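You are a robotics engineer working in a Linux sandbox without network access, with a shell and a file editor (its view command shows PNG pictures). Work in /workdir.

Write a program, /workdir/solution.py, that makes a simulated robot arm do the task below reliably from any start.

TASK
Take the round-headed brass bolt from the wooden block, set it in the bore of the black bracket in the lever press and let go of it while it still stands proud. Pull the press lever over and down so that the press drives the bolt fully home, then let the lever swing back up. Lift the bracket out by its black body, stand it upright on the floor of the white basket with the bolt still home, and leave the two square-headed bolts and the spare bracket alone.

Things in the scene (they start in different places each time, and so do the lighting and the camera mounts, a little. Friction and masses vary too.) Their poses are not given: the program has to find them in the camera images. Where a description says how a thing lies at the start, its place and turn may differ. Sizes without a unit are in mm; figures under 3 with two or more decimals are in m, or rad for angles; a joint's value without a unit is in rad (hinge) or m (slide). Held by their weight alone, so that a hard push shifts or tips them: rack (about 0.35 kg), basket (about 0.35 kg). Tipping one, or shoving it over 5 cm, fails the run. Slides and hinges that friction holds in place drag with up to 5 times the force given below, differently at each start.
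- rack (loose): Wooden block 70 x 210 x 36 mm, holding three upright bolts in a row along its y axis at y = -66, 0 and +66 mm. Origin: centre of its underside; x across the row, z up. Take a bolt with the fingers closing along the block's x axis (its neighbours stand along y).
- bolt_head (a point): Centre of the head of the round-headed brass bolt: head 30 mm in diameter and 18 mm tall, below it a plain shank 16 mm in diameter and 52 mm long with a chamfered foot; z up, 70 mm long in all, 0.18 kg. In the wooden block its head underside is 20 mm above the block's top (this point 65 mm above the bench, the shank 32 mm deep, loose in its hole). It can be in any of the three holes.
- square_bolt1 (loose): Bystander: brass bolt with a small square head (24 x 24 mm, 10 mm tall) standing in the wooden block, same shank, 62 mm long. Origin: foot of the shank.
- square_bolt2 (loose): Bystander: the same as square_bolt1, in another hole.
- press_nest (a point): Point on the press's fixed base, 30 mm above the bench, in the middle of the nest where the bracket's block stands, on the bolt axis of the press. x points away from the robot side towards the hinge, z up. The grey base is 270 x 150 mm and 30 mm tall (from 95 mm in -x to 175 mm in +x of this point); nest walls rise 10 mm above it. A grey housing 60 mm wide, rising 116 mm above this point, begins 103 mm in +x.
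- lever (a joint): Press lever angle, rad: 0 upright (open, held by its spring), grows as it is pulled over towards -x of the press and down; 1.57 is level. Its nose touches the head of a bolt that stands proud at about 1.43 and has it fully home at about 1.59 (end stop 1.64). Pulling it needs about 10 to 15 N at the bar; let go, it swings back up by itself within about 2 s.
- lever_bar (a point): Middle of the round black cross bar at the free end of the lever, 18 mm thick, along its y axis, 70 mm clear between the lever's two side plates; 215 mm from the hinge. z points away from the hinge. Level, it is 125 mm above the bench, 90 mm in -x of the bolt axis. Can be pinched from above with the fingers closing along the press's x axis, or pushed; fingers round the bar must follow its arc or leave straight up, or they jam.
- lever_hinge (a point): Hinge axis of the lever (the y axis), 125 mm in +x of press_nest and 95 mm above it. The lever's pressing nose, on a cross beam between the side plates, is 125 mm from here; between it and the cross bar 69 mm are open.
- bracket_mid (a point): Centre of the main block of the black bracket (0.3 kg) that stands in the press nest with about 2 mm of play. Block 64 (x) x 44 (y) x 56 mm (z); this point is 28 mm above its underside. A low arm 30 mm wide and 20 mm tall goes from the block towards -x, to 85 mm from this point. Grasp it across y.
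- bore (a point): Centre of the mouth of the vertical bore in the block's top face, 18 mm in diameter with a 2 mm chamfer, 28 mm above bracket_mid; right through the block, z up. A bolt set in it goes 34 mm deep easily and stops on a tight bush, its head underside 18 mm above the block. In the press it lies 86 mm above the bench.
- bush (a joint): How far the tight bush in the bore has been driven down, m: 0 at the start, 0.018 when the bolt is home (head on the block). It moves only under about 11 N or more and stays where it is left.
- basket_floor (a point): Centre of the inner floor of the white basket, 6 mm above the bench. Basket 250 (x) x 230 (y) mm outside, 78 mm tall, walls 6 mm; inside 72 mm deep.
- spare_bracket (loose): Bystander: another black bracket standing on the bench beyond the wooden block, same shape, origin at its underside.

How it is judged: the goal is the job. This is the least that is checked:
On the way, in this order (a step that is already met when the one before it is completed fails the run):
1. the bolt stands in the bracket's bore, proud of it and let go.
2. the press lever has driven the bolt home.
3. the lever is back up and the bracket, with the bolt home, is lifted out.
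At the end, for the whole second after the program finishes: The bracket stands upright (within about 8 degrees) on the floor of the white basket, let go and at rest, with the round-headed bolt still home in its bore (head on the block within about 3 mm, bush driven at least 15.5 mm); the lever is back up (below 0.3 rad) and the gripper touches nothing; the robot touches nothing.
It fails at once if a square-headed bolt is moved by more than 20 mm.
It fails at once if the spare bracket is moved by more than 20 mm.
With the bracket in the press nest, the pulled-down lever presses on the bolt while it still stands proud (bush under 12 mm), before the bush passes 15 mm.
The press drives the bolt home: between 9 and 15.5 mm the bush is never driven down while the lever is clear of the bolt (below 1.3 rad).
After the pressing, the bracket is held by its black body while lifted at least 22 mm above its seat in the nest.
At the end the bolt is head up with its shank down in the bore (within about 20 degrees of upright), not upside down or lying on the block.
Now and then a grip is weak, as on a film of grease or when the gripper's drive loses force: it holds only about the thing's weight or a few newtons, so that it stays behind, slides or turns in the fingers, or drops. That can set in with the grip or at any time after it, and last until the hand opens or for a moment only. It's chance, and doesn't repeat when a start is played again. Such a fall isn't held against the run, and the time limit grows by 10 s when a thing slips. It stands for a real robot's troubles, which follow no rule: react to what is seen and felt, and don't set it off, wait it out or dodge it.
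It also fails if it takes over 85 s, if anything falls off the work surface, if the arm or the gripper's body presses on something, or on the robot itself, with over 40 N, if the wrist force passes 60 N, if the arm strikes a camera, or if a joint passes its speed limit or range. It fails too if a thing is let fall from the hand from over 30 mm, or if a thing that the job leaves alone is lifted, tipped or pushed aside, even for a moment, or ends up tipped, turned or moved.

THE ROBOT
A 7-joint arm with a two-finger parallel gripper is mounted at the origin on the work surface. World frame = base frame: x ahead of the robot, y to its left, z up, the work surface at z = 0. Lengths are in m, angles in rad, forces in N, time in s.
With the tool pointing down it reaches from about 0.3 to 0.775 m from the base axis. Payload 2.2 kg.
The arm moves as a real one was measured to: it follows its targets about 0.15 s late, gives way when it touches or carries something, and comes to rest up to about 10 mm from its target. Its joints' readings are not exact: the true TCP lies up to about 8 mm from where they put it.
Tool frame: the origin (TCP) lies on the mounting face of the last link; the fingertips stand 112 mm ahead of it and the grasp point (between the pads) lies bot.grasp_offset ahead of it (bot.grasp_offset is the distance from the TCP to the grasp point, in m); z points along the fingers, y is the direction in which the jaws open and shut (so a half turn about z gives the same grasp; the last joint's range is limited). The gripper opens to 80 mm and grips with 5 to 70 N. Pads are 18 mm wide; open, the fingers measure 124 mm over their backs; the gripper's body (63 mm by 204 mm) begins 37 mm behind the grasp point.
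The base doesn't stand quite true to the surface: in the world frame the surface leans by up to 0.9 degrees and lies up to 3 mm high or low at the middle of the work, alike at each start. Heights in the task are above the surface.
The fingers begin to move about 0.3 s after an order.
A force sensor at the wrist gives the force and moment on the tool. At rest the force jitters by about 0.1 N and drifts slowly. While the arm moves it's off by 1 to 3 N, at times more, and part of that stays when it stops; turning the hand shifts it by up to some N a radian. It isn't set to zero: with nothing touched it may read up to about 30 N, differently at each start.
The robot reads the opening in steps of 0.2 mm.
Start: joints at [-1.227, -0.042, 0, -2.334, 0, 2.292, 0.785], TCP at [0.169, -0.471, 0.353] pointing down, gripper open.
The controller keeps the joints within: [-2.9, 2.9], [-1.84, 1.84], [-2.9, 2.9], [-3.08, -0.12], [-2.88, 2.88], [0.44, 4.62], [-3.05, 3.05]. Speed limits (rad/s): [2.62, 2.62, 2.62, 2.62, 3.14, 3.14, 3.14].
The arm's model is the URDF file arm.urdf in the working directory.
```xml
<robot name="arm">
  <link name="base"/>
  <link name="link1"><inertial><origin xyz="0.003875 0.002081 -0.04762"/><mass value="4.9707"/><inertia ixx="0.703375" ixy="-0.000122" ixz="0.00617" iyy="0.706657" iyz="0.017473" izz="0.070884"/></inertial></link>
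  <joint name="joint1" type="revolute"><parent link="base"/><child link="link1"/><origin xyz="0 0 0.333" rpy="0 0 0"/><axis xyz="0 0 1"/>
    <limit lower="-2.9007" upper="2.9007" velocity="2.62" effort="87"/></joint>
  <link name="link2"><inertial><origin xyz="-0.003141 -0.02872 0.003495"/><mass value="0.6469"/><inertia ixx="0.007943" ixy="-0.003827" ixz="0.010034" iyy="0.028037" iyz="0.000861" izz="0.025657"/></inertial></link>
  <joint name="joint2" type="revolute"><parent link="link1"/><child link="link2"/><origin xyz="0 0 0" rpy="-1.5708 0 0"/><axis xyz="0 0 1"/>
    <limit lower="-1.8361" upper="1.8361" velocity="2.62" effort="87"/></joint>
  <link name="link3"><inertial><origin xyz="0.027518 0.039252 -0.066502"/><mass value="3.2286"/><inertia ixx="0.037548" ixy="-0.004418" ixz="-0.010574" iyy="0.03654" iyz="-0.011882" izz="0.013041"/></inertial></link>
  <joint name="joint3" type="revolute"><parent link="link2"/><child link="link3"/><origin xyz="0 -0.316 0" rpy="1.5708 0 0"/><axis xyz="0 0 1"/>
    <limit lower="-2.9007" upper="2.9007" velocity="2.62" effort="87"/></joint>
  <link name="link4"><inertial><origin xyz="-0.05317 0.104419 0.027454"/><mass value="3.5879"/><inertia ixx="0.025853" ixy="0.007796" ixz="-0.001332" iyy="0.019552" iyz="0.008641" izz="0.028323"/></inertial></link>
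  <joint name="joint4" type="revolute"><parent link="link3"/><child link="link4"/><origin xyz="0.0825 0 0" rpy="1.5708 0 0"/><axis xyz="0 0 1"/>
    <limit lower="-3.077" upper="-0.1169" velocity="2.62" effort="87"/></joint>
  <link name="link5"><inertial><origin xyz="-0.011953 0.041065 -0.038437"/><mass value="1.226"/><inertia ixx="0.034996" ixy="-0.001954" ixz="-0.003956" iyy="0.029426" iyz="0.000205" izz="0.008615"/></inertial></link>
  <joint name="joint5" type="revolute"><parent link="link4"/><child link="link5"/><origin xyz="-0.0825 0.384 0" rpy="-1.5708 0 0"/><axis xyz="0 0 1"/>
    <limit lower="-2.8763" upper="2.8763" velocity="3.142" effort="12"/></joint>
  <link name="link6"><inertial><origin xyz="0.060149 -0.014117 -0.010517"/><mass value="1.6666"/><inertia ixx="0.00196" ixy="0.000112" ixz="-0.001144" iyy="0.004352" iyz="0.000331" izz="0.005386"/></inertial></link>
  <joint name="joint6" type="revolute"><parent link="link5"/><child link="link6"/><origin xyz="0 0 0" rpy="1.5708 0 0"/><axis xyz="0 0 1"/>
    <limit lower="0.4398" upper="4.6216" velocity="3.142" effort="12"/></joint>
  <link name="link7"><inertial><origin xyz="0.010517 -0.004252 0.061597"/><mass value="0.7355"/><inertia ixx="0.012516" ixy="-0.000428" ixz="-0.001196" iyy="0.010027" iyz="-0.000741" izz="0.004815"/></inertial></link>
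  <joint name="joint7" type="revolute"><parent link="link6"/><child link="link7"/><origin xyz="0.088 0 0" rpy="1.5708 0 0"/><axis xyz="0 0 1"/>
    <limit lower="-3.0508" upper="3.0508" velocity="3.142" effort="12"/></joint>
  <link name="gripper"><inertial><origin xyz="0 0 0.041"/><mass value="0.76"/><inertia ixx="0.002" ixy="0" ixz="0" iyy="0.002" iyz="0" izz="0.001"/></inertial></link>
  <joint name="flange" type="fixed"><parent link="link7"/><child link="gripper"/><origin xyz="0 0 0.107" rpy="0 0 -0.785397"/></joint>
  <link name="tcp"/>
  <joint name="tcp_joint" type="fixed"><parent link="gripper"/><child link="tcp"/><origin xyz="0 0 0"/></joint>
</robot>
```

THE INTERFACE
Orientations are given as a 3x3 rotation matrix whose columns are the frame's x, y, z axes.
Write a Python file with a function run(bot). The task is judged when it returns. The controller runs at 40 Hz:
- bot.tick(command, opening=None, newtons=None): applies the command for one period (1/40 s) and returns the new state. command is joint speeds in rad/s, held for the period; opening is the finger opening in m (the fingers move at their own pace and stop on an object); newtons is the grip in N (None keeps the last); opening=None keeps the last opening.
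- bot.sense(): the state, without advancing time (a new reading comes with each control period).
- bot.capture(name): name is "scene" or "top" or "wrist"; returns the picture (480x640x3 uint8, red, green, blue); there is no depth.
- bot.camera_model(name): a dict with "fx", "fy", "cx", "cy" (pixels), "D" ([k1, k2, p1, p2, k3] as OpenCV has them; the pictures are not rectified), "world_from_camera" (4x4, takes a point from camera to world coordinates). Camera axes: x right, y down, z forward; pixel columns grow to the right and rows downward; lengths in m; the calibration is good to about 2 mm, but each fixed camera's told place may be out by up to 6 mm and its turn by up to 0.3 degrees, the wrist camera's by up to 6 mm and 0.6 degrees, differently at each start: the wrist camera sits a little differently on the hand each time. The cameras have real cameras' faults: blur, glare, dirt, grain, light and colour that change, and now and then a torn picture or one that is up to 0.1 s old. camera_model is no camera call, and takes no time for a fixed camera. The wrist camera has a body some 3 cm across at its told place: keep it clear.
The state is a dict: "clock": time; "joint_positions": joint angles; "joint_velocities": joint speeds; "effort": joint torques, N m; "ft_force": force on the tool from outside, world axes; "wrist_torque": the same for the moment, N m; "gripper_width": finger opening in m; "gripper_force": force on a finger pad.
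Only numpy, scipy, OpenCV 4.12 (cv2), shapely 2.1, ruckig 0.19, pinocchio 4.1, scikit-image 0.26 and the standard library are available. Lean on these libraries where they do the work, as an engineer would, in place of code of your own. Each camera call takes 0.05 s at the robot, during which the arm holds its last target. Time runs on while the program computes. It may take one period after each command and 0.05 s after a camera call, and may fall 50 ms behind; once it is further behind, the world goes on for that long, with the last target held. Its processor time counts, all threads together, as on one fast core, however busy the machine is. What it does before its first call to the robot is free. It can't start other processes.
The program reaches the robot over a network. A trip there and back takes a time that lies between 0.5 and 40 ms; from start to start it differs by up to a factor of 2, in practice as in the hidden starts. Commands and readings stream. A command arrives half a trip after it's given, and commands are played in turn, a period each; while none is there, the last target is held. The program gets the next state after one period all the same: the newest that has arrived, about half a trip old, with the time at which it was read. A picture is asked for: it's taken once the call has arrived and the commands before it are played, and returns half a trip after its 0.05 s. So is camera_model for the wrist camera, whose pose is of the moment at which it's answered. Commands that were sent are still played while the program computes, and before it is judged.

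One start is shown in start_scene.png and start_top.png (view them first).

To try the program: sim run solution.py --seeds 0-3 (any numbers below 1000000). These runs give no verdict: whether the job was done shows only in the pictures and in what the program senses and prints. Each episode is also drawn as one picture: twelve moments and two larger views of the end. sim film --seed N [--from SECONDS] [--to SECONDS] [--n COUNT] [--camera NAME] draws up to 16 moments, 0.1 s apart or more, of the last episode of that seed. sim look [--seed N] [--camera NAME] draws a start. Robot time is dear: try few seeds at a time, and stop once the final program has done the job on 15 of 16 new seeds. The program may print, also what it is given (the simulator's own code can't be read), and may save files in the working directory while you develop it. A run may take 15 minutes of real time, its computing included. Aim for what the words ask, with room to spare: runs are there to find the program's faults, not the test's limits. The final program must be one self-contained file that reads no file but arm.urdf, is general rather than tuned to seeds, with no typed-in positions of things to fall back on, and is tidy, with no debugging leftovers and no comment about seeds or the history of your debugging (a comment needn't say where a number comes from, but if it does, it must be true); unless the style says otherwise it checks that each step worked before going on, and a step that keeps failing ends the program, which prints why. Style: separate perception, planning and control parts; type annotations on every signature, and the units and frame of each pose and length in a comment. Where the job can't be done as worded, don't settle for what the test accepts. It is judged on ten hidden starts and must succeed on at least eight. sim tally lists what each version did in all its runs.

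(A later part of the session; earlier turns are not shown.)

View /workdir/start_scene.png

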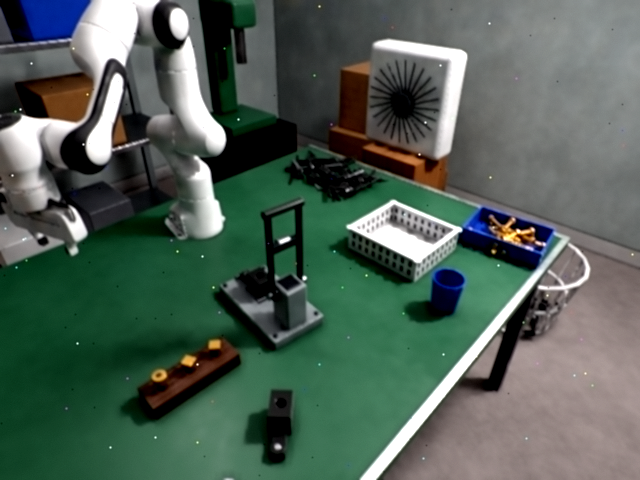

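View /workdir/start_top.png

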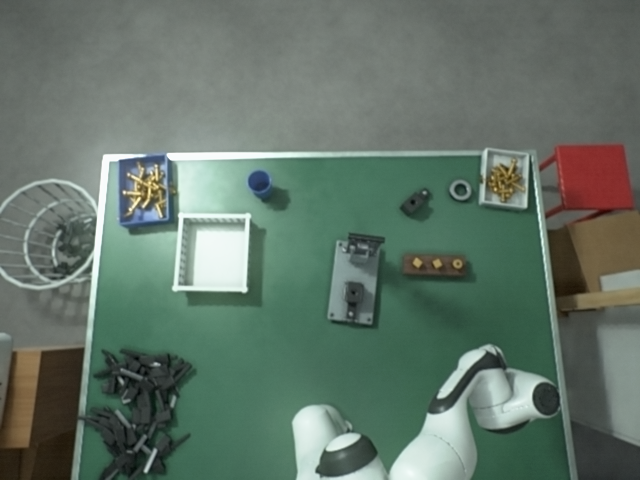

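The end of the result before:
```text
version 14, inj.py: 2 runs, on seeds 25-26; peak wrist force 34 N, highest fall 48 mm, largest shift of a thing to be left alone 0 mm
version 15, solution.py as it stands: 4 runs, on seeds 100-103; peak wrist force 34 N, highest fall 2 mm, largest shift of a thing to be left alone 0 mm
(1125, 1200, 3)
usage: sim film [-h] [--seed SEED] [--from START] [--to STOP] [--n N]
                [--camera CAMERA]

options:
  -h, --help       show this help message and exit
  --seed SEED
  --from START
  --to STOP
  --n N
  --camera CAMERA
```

```bash
cd /workdir && sim run solution.py --seeds 104-109 | grep -v "printed\|find the rack\|lever upright$\|back up$"; sim tally | tail -1
```

```text
seed 104: ran (37.83 s, 0.53 s of it while the program computed)
  peaks (forces smoothed over 0.04 s; joint_speed as a share of its limit): {'wrist_N': 35.91, 'joint_speed': 0.62}
    Done: set the bolt in the bore
    Done: press the bolt home
    Done: stand the bracket in the basket
seed 105: ran (37.08 s, 0.51 s of it while the program computed)
  peaks (forces smoothed over 0.04 s; joint_speed as a share of its limit): {'wrist_N': 36.18, 'joint_speed': 0.69}
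    Done: set the bolt in the bore
    Done: press the bolt home
    Done: stand the bracket in the basket
seed 106: ran (37.29 s, 0.52 s of it while the program computed)
  peaks (forces smoothed over 0.04 s; joint_speed as a share of its limit): {'wrist_N': 33.49, 'joint_speed': 0.62}
    Done: set the bolt in the bore
    Done: press the bolt home
    Done: stand the bracket in the basket
seed 107: ran (37.23 s, 0.51 s of it while the program computed)
  peaks (forces smoothed over 0.04 s; joint_speed as a share of its limit): {'wrist_N': 31.92, 'joint_speed': 0.6}
    Done: set the bolt in the bore
    Done: press the bolt home
    Done: stand the bracket in the basket
seed 108: ran (38.02 s, 0.51 s of it while the program computed)
  peaks (forces smoothed over 0.04 s; joint_speed as a share of its limit): {'wrist_N': 35.1, 'joint_speed': 0.63}
    Done: set the bolt in the bore
    Done: press the bolt home
    Done: stand the bracket in the basket
seed 109: ran (37.43 s, 0.49 s of it while the program computed)
  peaks (forces smoothed over 0.04 s; joint_speed as a share of its limit): {'wrist_N': 37.79, 'joint_speed': 0.7}
    Done: set the bolt in the bore
    Done: press the bolt home
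    Done: stand the bracket in the basket
seed 104 drawn, picture: /workdir/pics/film_58_104.png
seed 105 drawn, picture: /workdir/pics/film_58_105.png
seed 106 drawn, picture: /workdir/pics/film_58_106.png
seed 107 drawn, picture: /workdir/pics/film_58_107.png
seed 108 drawn, picture: /workdir/pics/film_58_108.png
seed 109 drawn, picture: /workdir/pics/film_58_109.png
6 run
version 15, solution.py as it stands: 10 runs, on seeds 100-109; peak wrist force 38 N, highest fall 2 mm, largest shift of a thing to be left alone 0 mm
```

```bash
cd /workdir && sim run solution.py --seeds 110-115 | grep -v "printed\|find the rack\|lever upright$\|back up$\|drawn"; sim tally | tail -1; python - <<'E'
import cv2,glob,numpy as np
for name,seeds in (('m0.png',range(100,108)),('m1.png',range(108,116))):
    ims=[cv2.putText(cv2.resize(cv2.imread(sorted(glob.glob(f'pics/film_*_{s}.png'))[-1])[675:],(1000,375),interpolation=cv2.INTER_AREA),str(s),(5,40),0,1,(0,0,255),2) for s in seeds]
    cv2.imwrite(name,np.vstack([np.hstack(ims[i:i+2]) for i in range(0,8,2)]))
E
```

View /workdir/m0.png

View /workdir/m1.png

```text
seed 110: ran (37.32 s, 0.55 s of it while the program computed)
  peaks (forces smoothed over 0.04 s; joint_speed as a share of its limit): {'wrist_N': 33.68, 'joint_speed': 0.62}
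    Done: set the bolt in the bore
    Done: press the bolt home
    Done: stand the bracket in the basket
seed 111: ran (37.58 s, 0.53 s of it while the program computed)
  peaks (forces smoothed over 0.04 s; joint_speed as a share of its limit): {'wrist_N': 34.32, 'joint_speed': 0.63}
    Done: set the bolt in the bore
    Done: press the bolt home
    Done: stand the bracket in the basket
seed 112: ran (36.9 s, 0.53 s of it while the program computed)
  peaks (forces smoothed over 0.04 s; joint_speed as a share of its limit): {'wrist_N': 31.02, 'joint_speed': 0.61}
    Done: set the bolt in the bore
    Done: press the bolt home
    Done: stand the bracket in the basket
seed 113: ran (37.16 s, 0.46 s of it while the program computed)
  peaks (forces smoothed over 0.04 s; joint_speed as a share of its limit): {'wrist_N': 32.62, 'joint_speed': 0.63}
    Done: set the bolt in the bore
    Done: press the bolt home
    Done: stand the bracket in the basket
seed 114: ran (43.94 s, 2.04 s of it while the program computed)
  peaks (forces smoothed over 0.04 s; joint_speed as a share of its limit): {'wrist_N': 34.98, 'joint_speed': 0.6}
    Done: set the bolt in the bore
    Done: press the bolt home
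    Setback: the grip on the bracket was weak
    Done: stand the bracket in the basket
seed 115: ran (36.63 s, 0.44 s of it while the program computed)
  peaks (forces smoothed over 0.04 s; joint_speed as a share of its limit): {'wrist_N': 29.84, 'joint_speed': 0.61}
    Done: set the bolt in the bore
    Done: press the bolt home
    Done: stand the bracket in the basket
6 run
version 15, solution.py as it stands: 16 runs, on seeds 100-115; peak wrist force 38 N, highest fall 2 mm, largest shift of a thing to be left alone 0 mm
```

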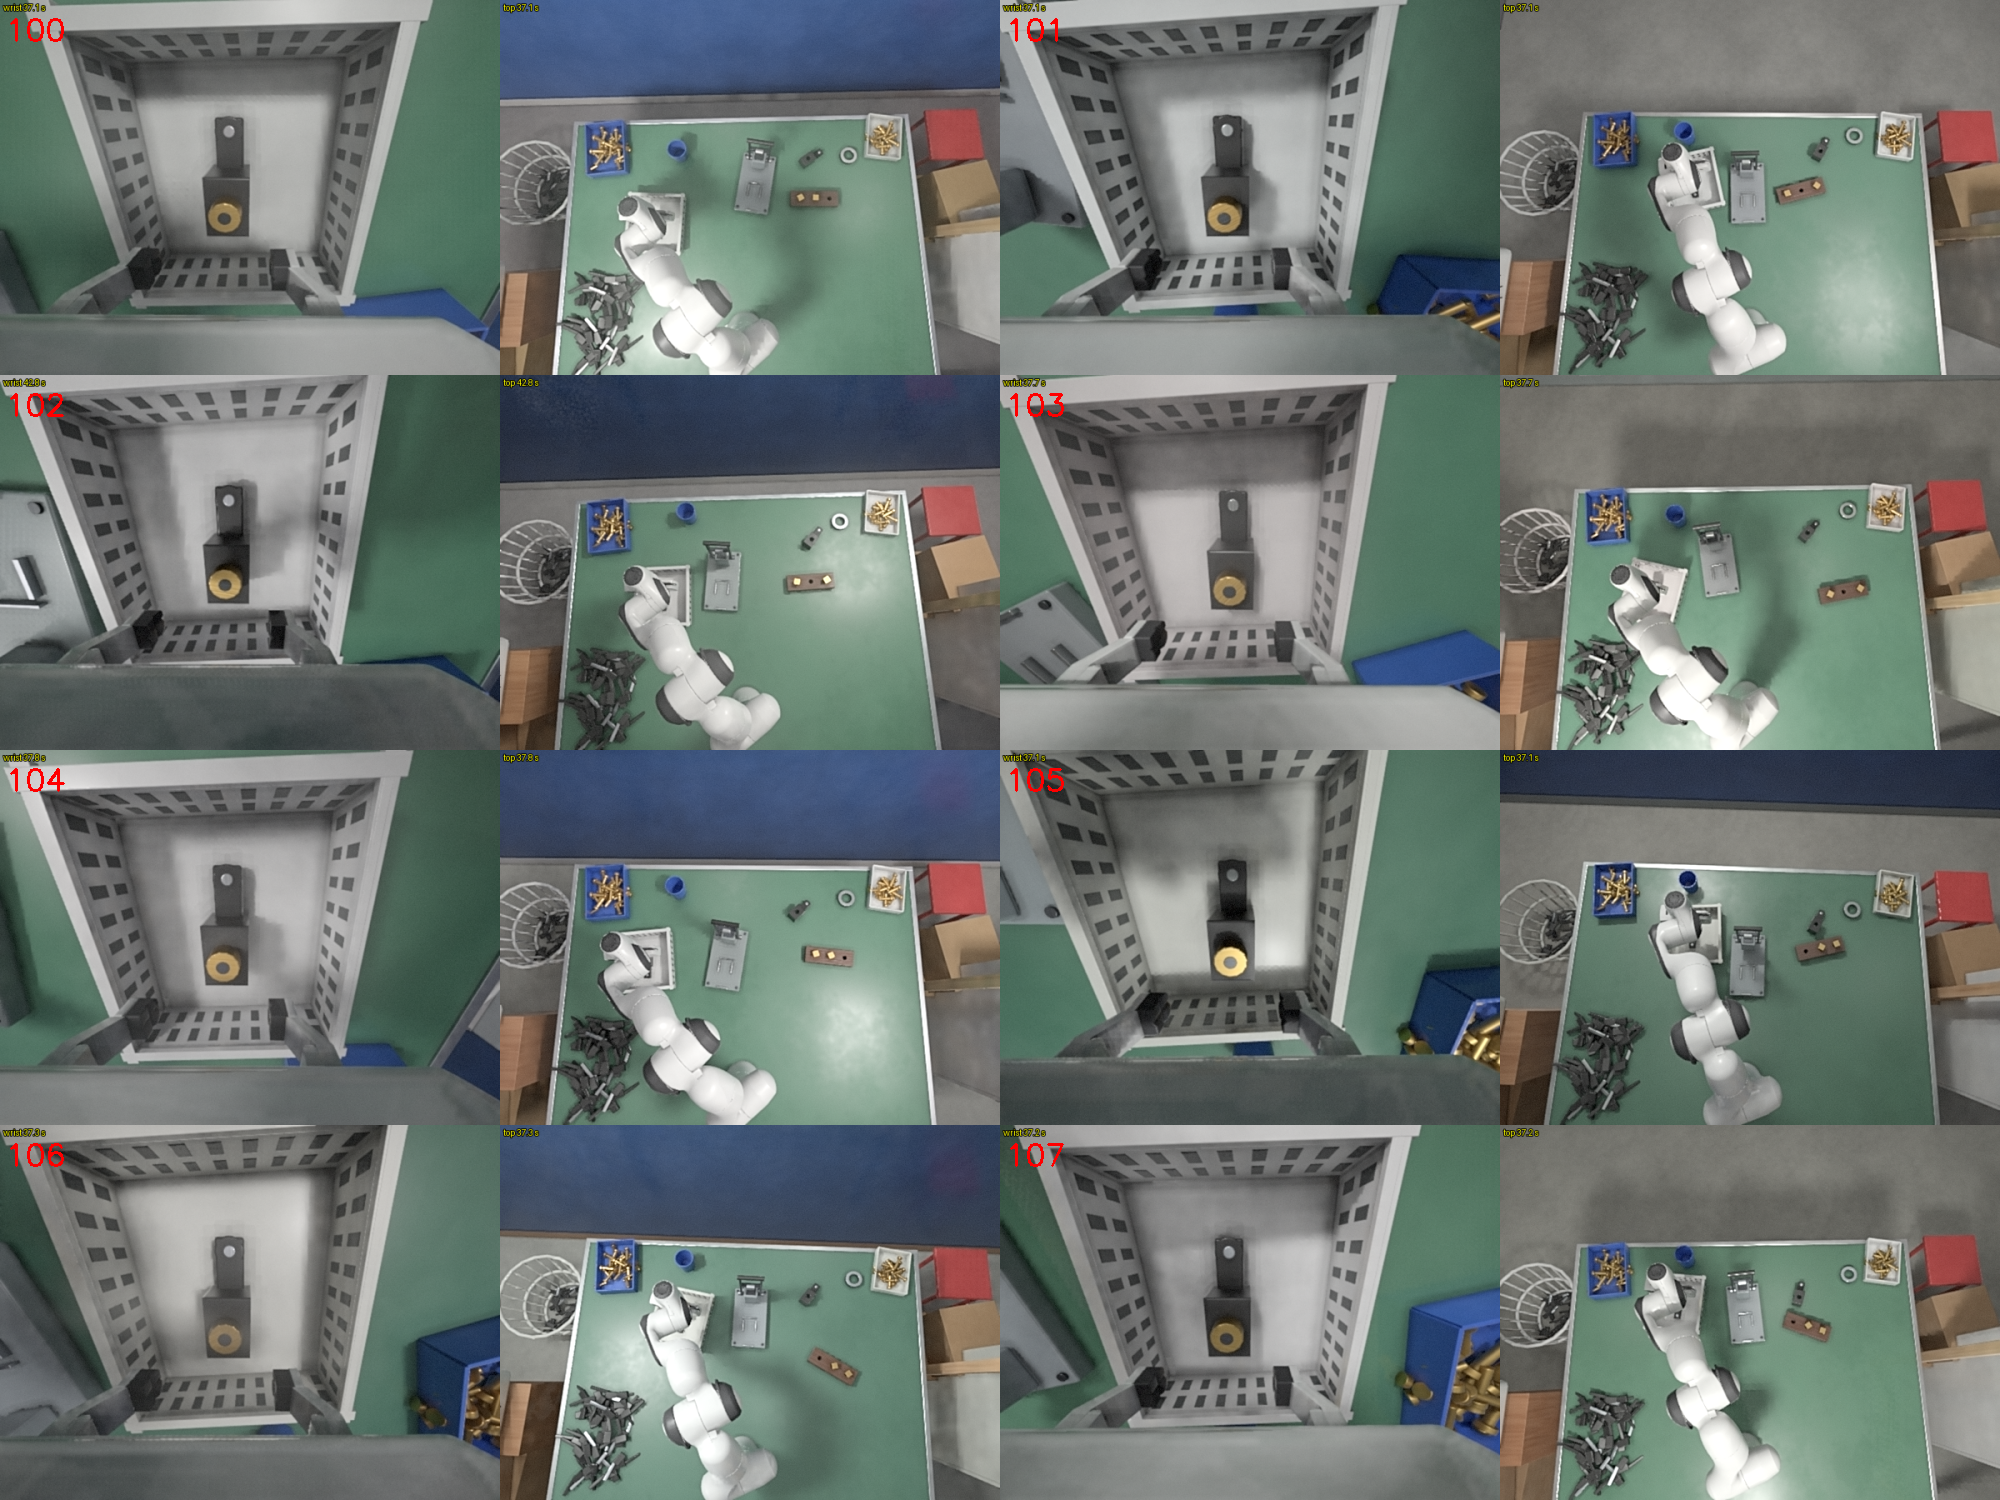

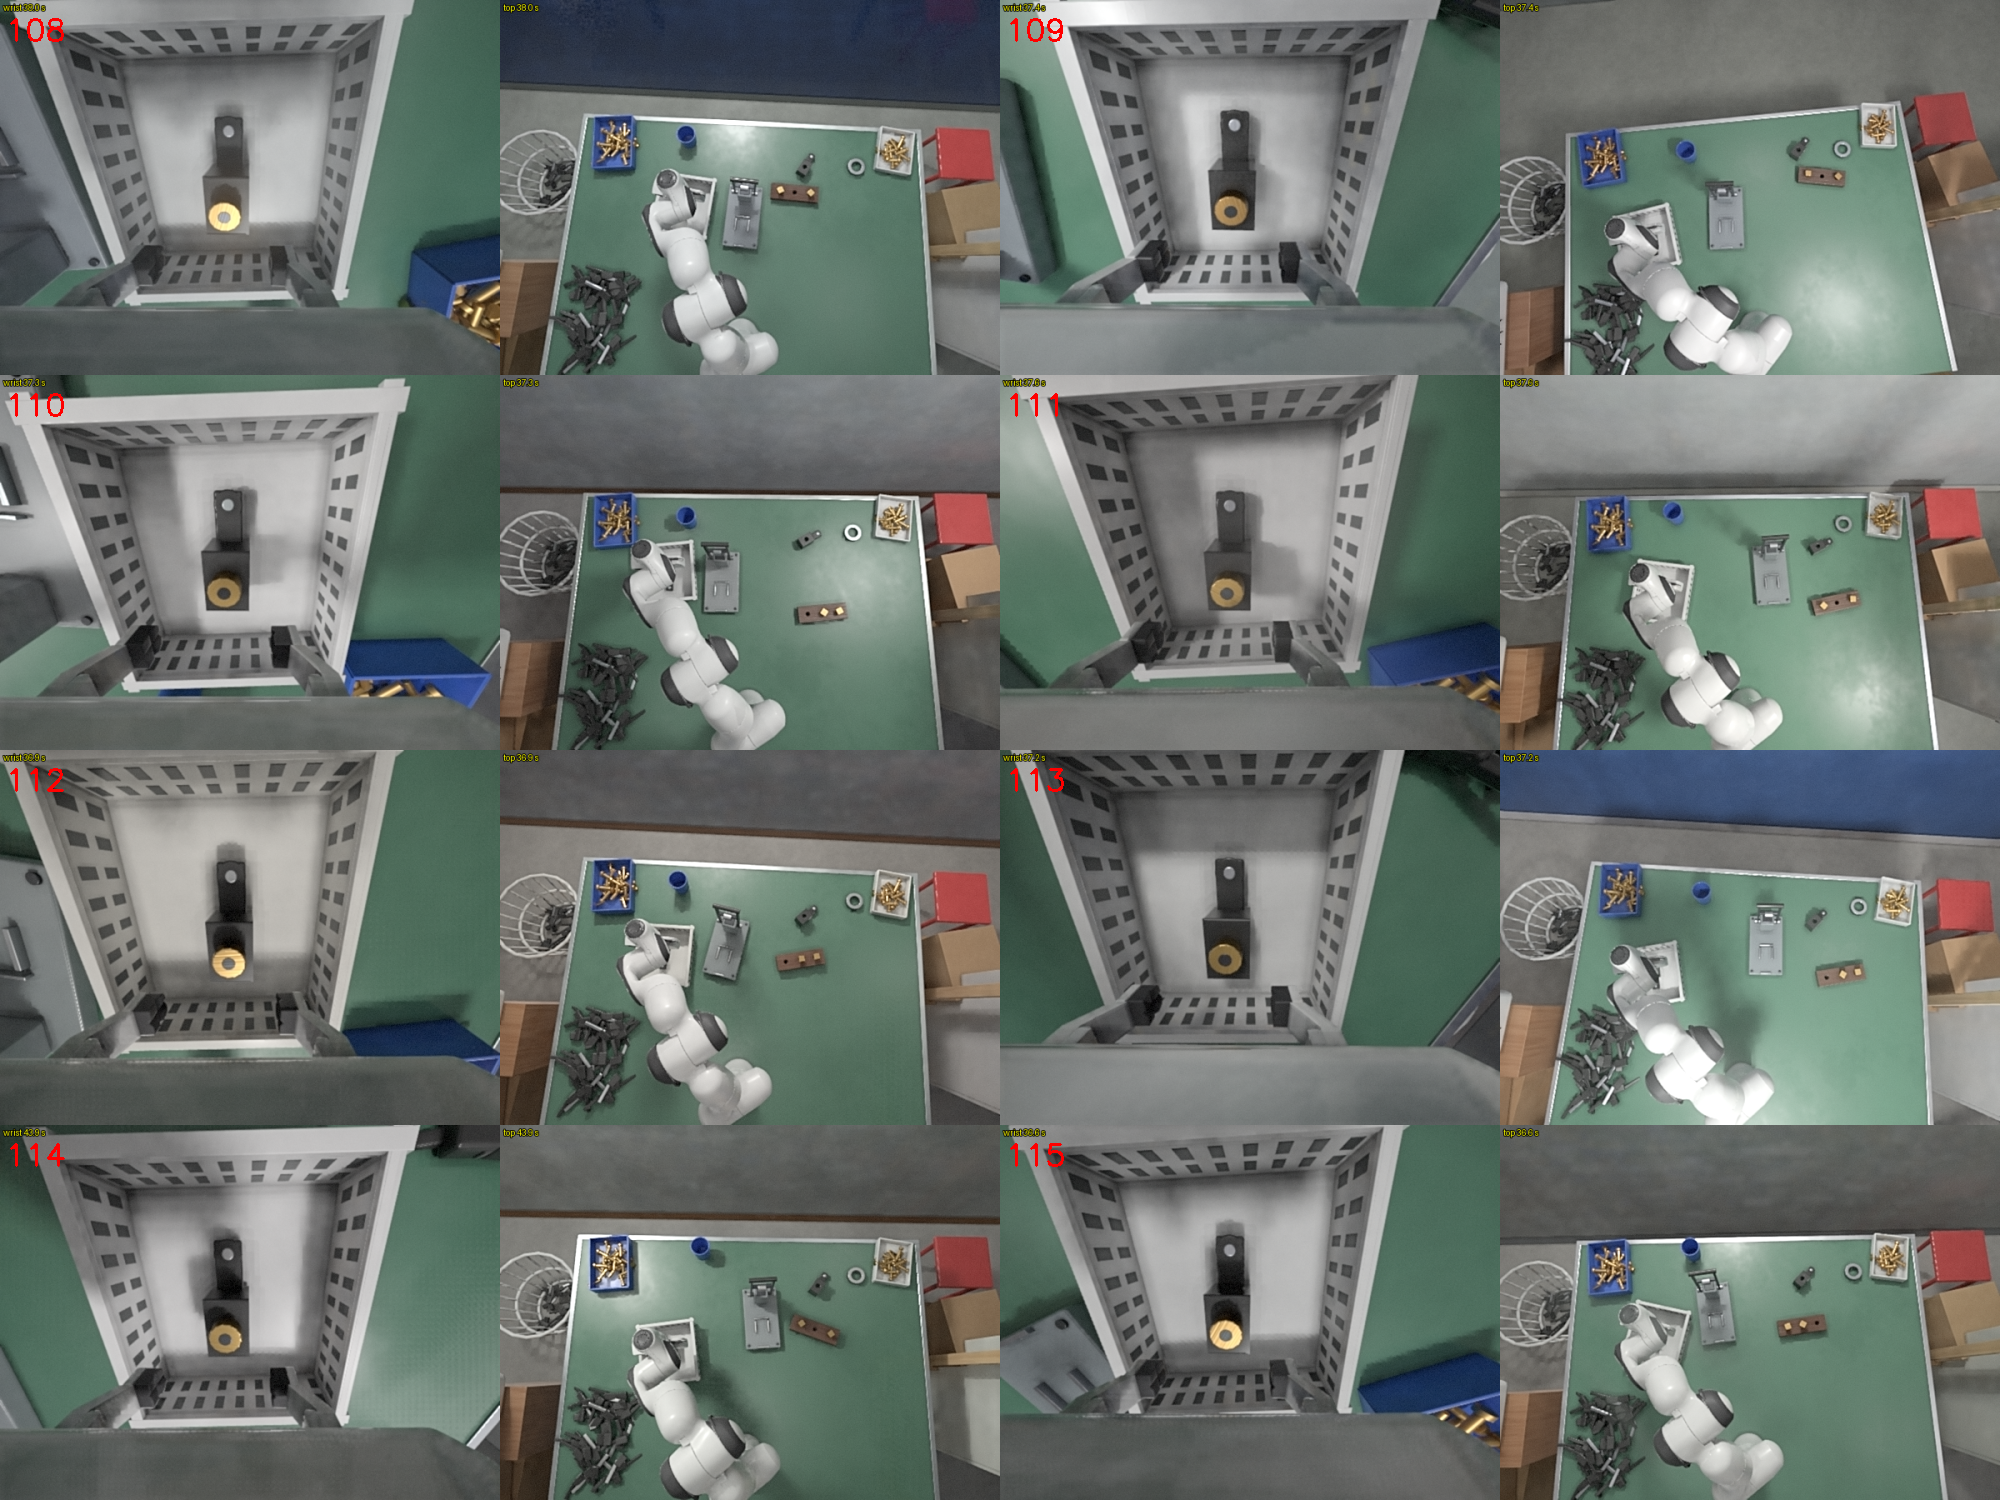

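```bash
cd /workdir && md5sum solution.py && grep -n "print(\|open(\|pickle\|seed\b" solution.py | cut -c1-130; sim tally
```

```text
84e394c6064a5dbec55e185720fd1737  solution.py
659:    def solve(self, goal: Array, seed: Array, steps: int = 3) -> Array:
660:        """Joint angles near `seed` that bring the hand towards the world pose `goal`."""
661:        joints = seed.copy()
674:        seed = np.array([bearing, 0.2, 0.0, -2.1, 0.0, 2.3, wrapped(np.pi / 4 + bearing - yaw_of(goal))])
675:        joints = self.solve(goal, seed, steps=25)
1105:            print(f"Setback: {reason}")
1107:            print(f"Done: {name}")
1578:        print(f"Stopped: {failure}")
versions 1-3: 4 runs
version 4, dev_run.py: 1 runs, on seeds 3; peak wrist force 36 N, highest fall 3 mm, largest shift of a thing to be left alone 2 mm
version 5, dev_run.py: 6 runs, on seeds 3-8; peak wrist force 36 N, highest fall 2 mm, largest shift of a thing to be left alone 3 mm
version 6, dev_run.py: 12 runs, on seeds 9-20; peak wrist force 38 N, highest fall 2 mm, largest shift of a thing to be left alone 3 mm
version 7, inj.py: 6 runs, on seeds 21-26; peak wrist force 5 N, highest fall 197 mm, largest shift of a thing to be left alone 4 mm
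version 8, inj.py: 4 runs, on seeds 21-24; peak wrist force 35 N, highest fall 80 mm, largest shift of a thing to be left alone 4 mm
version 9, inj.py: 1 runs, on seeds 22; peak wrist force 16 N, highest fall 80 mm, largest shift of a thing to be left alone 3 mm
version 10, inj.py: 5 runs, on seeds 27-31; peak wrist force 38 N, highest fall 91 mm, largest shift of a thing to be left alone 4 mm
version 11, dev_run.py: 2 runs, on seeds 32-33; peak wrist force 36 N, highest fall 2 mm, largest shift of a thing to be left alone 3 mm
version 12, dev_run.py: 2 runs, on seeds 32-33; peak wrist force 38 N, highest fall 2 mm, largest shift of a thing to be left alone 0 mm
version 13, inj.py: 3 runs, on seeds 22,25-26; peak wrist force 32 N, highest fall 91 mm, largest shift of a thing to be left alone 0 mm
version 14, inj.py: 2 runs, on seeds 25-26; peak wrist force 34 N, highest fall 48 mm, largest shift of a thing to be left alone 0 mm
version 15, solution.py as it stands: 16 runs, on seeds 100-115; peak wrist force 38 N, highest fall 2 mm, largest shift of a thing to be left alone 0 mm
```

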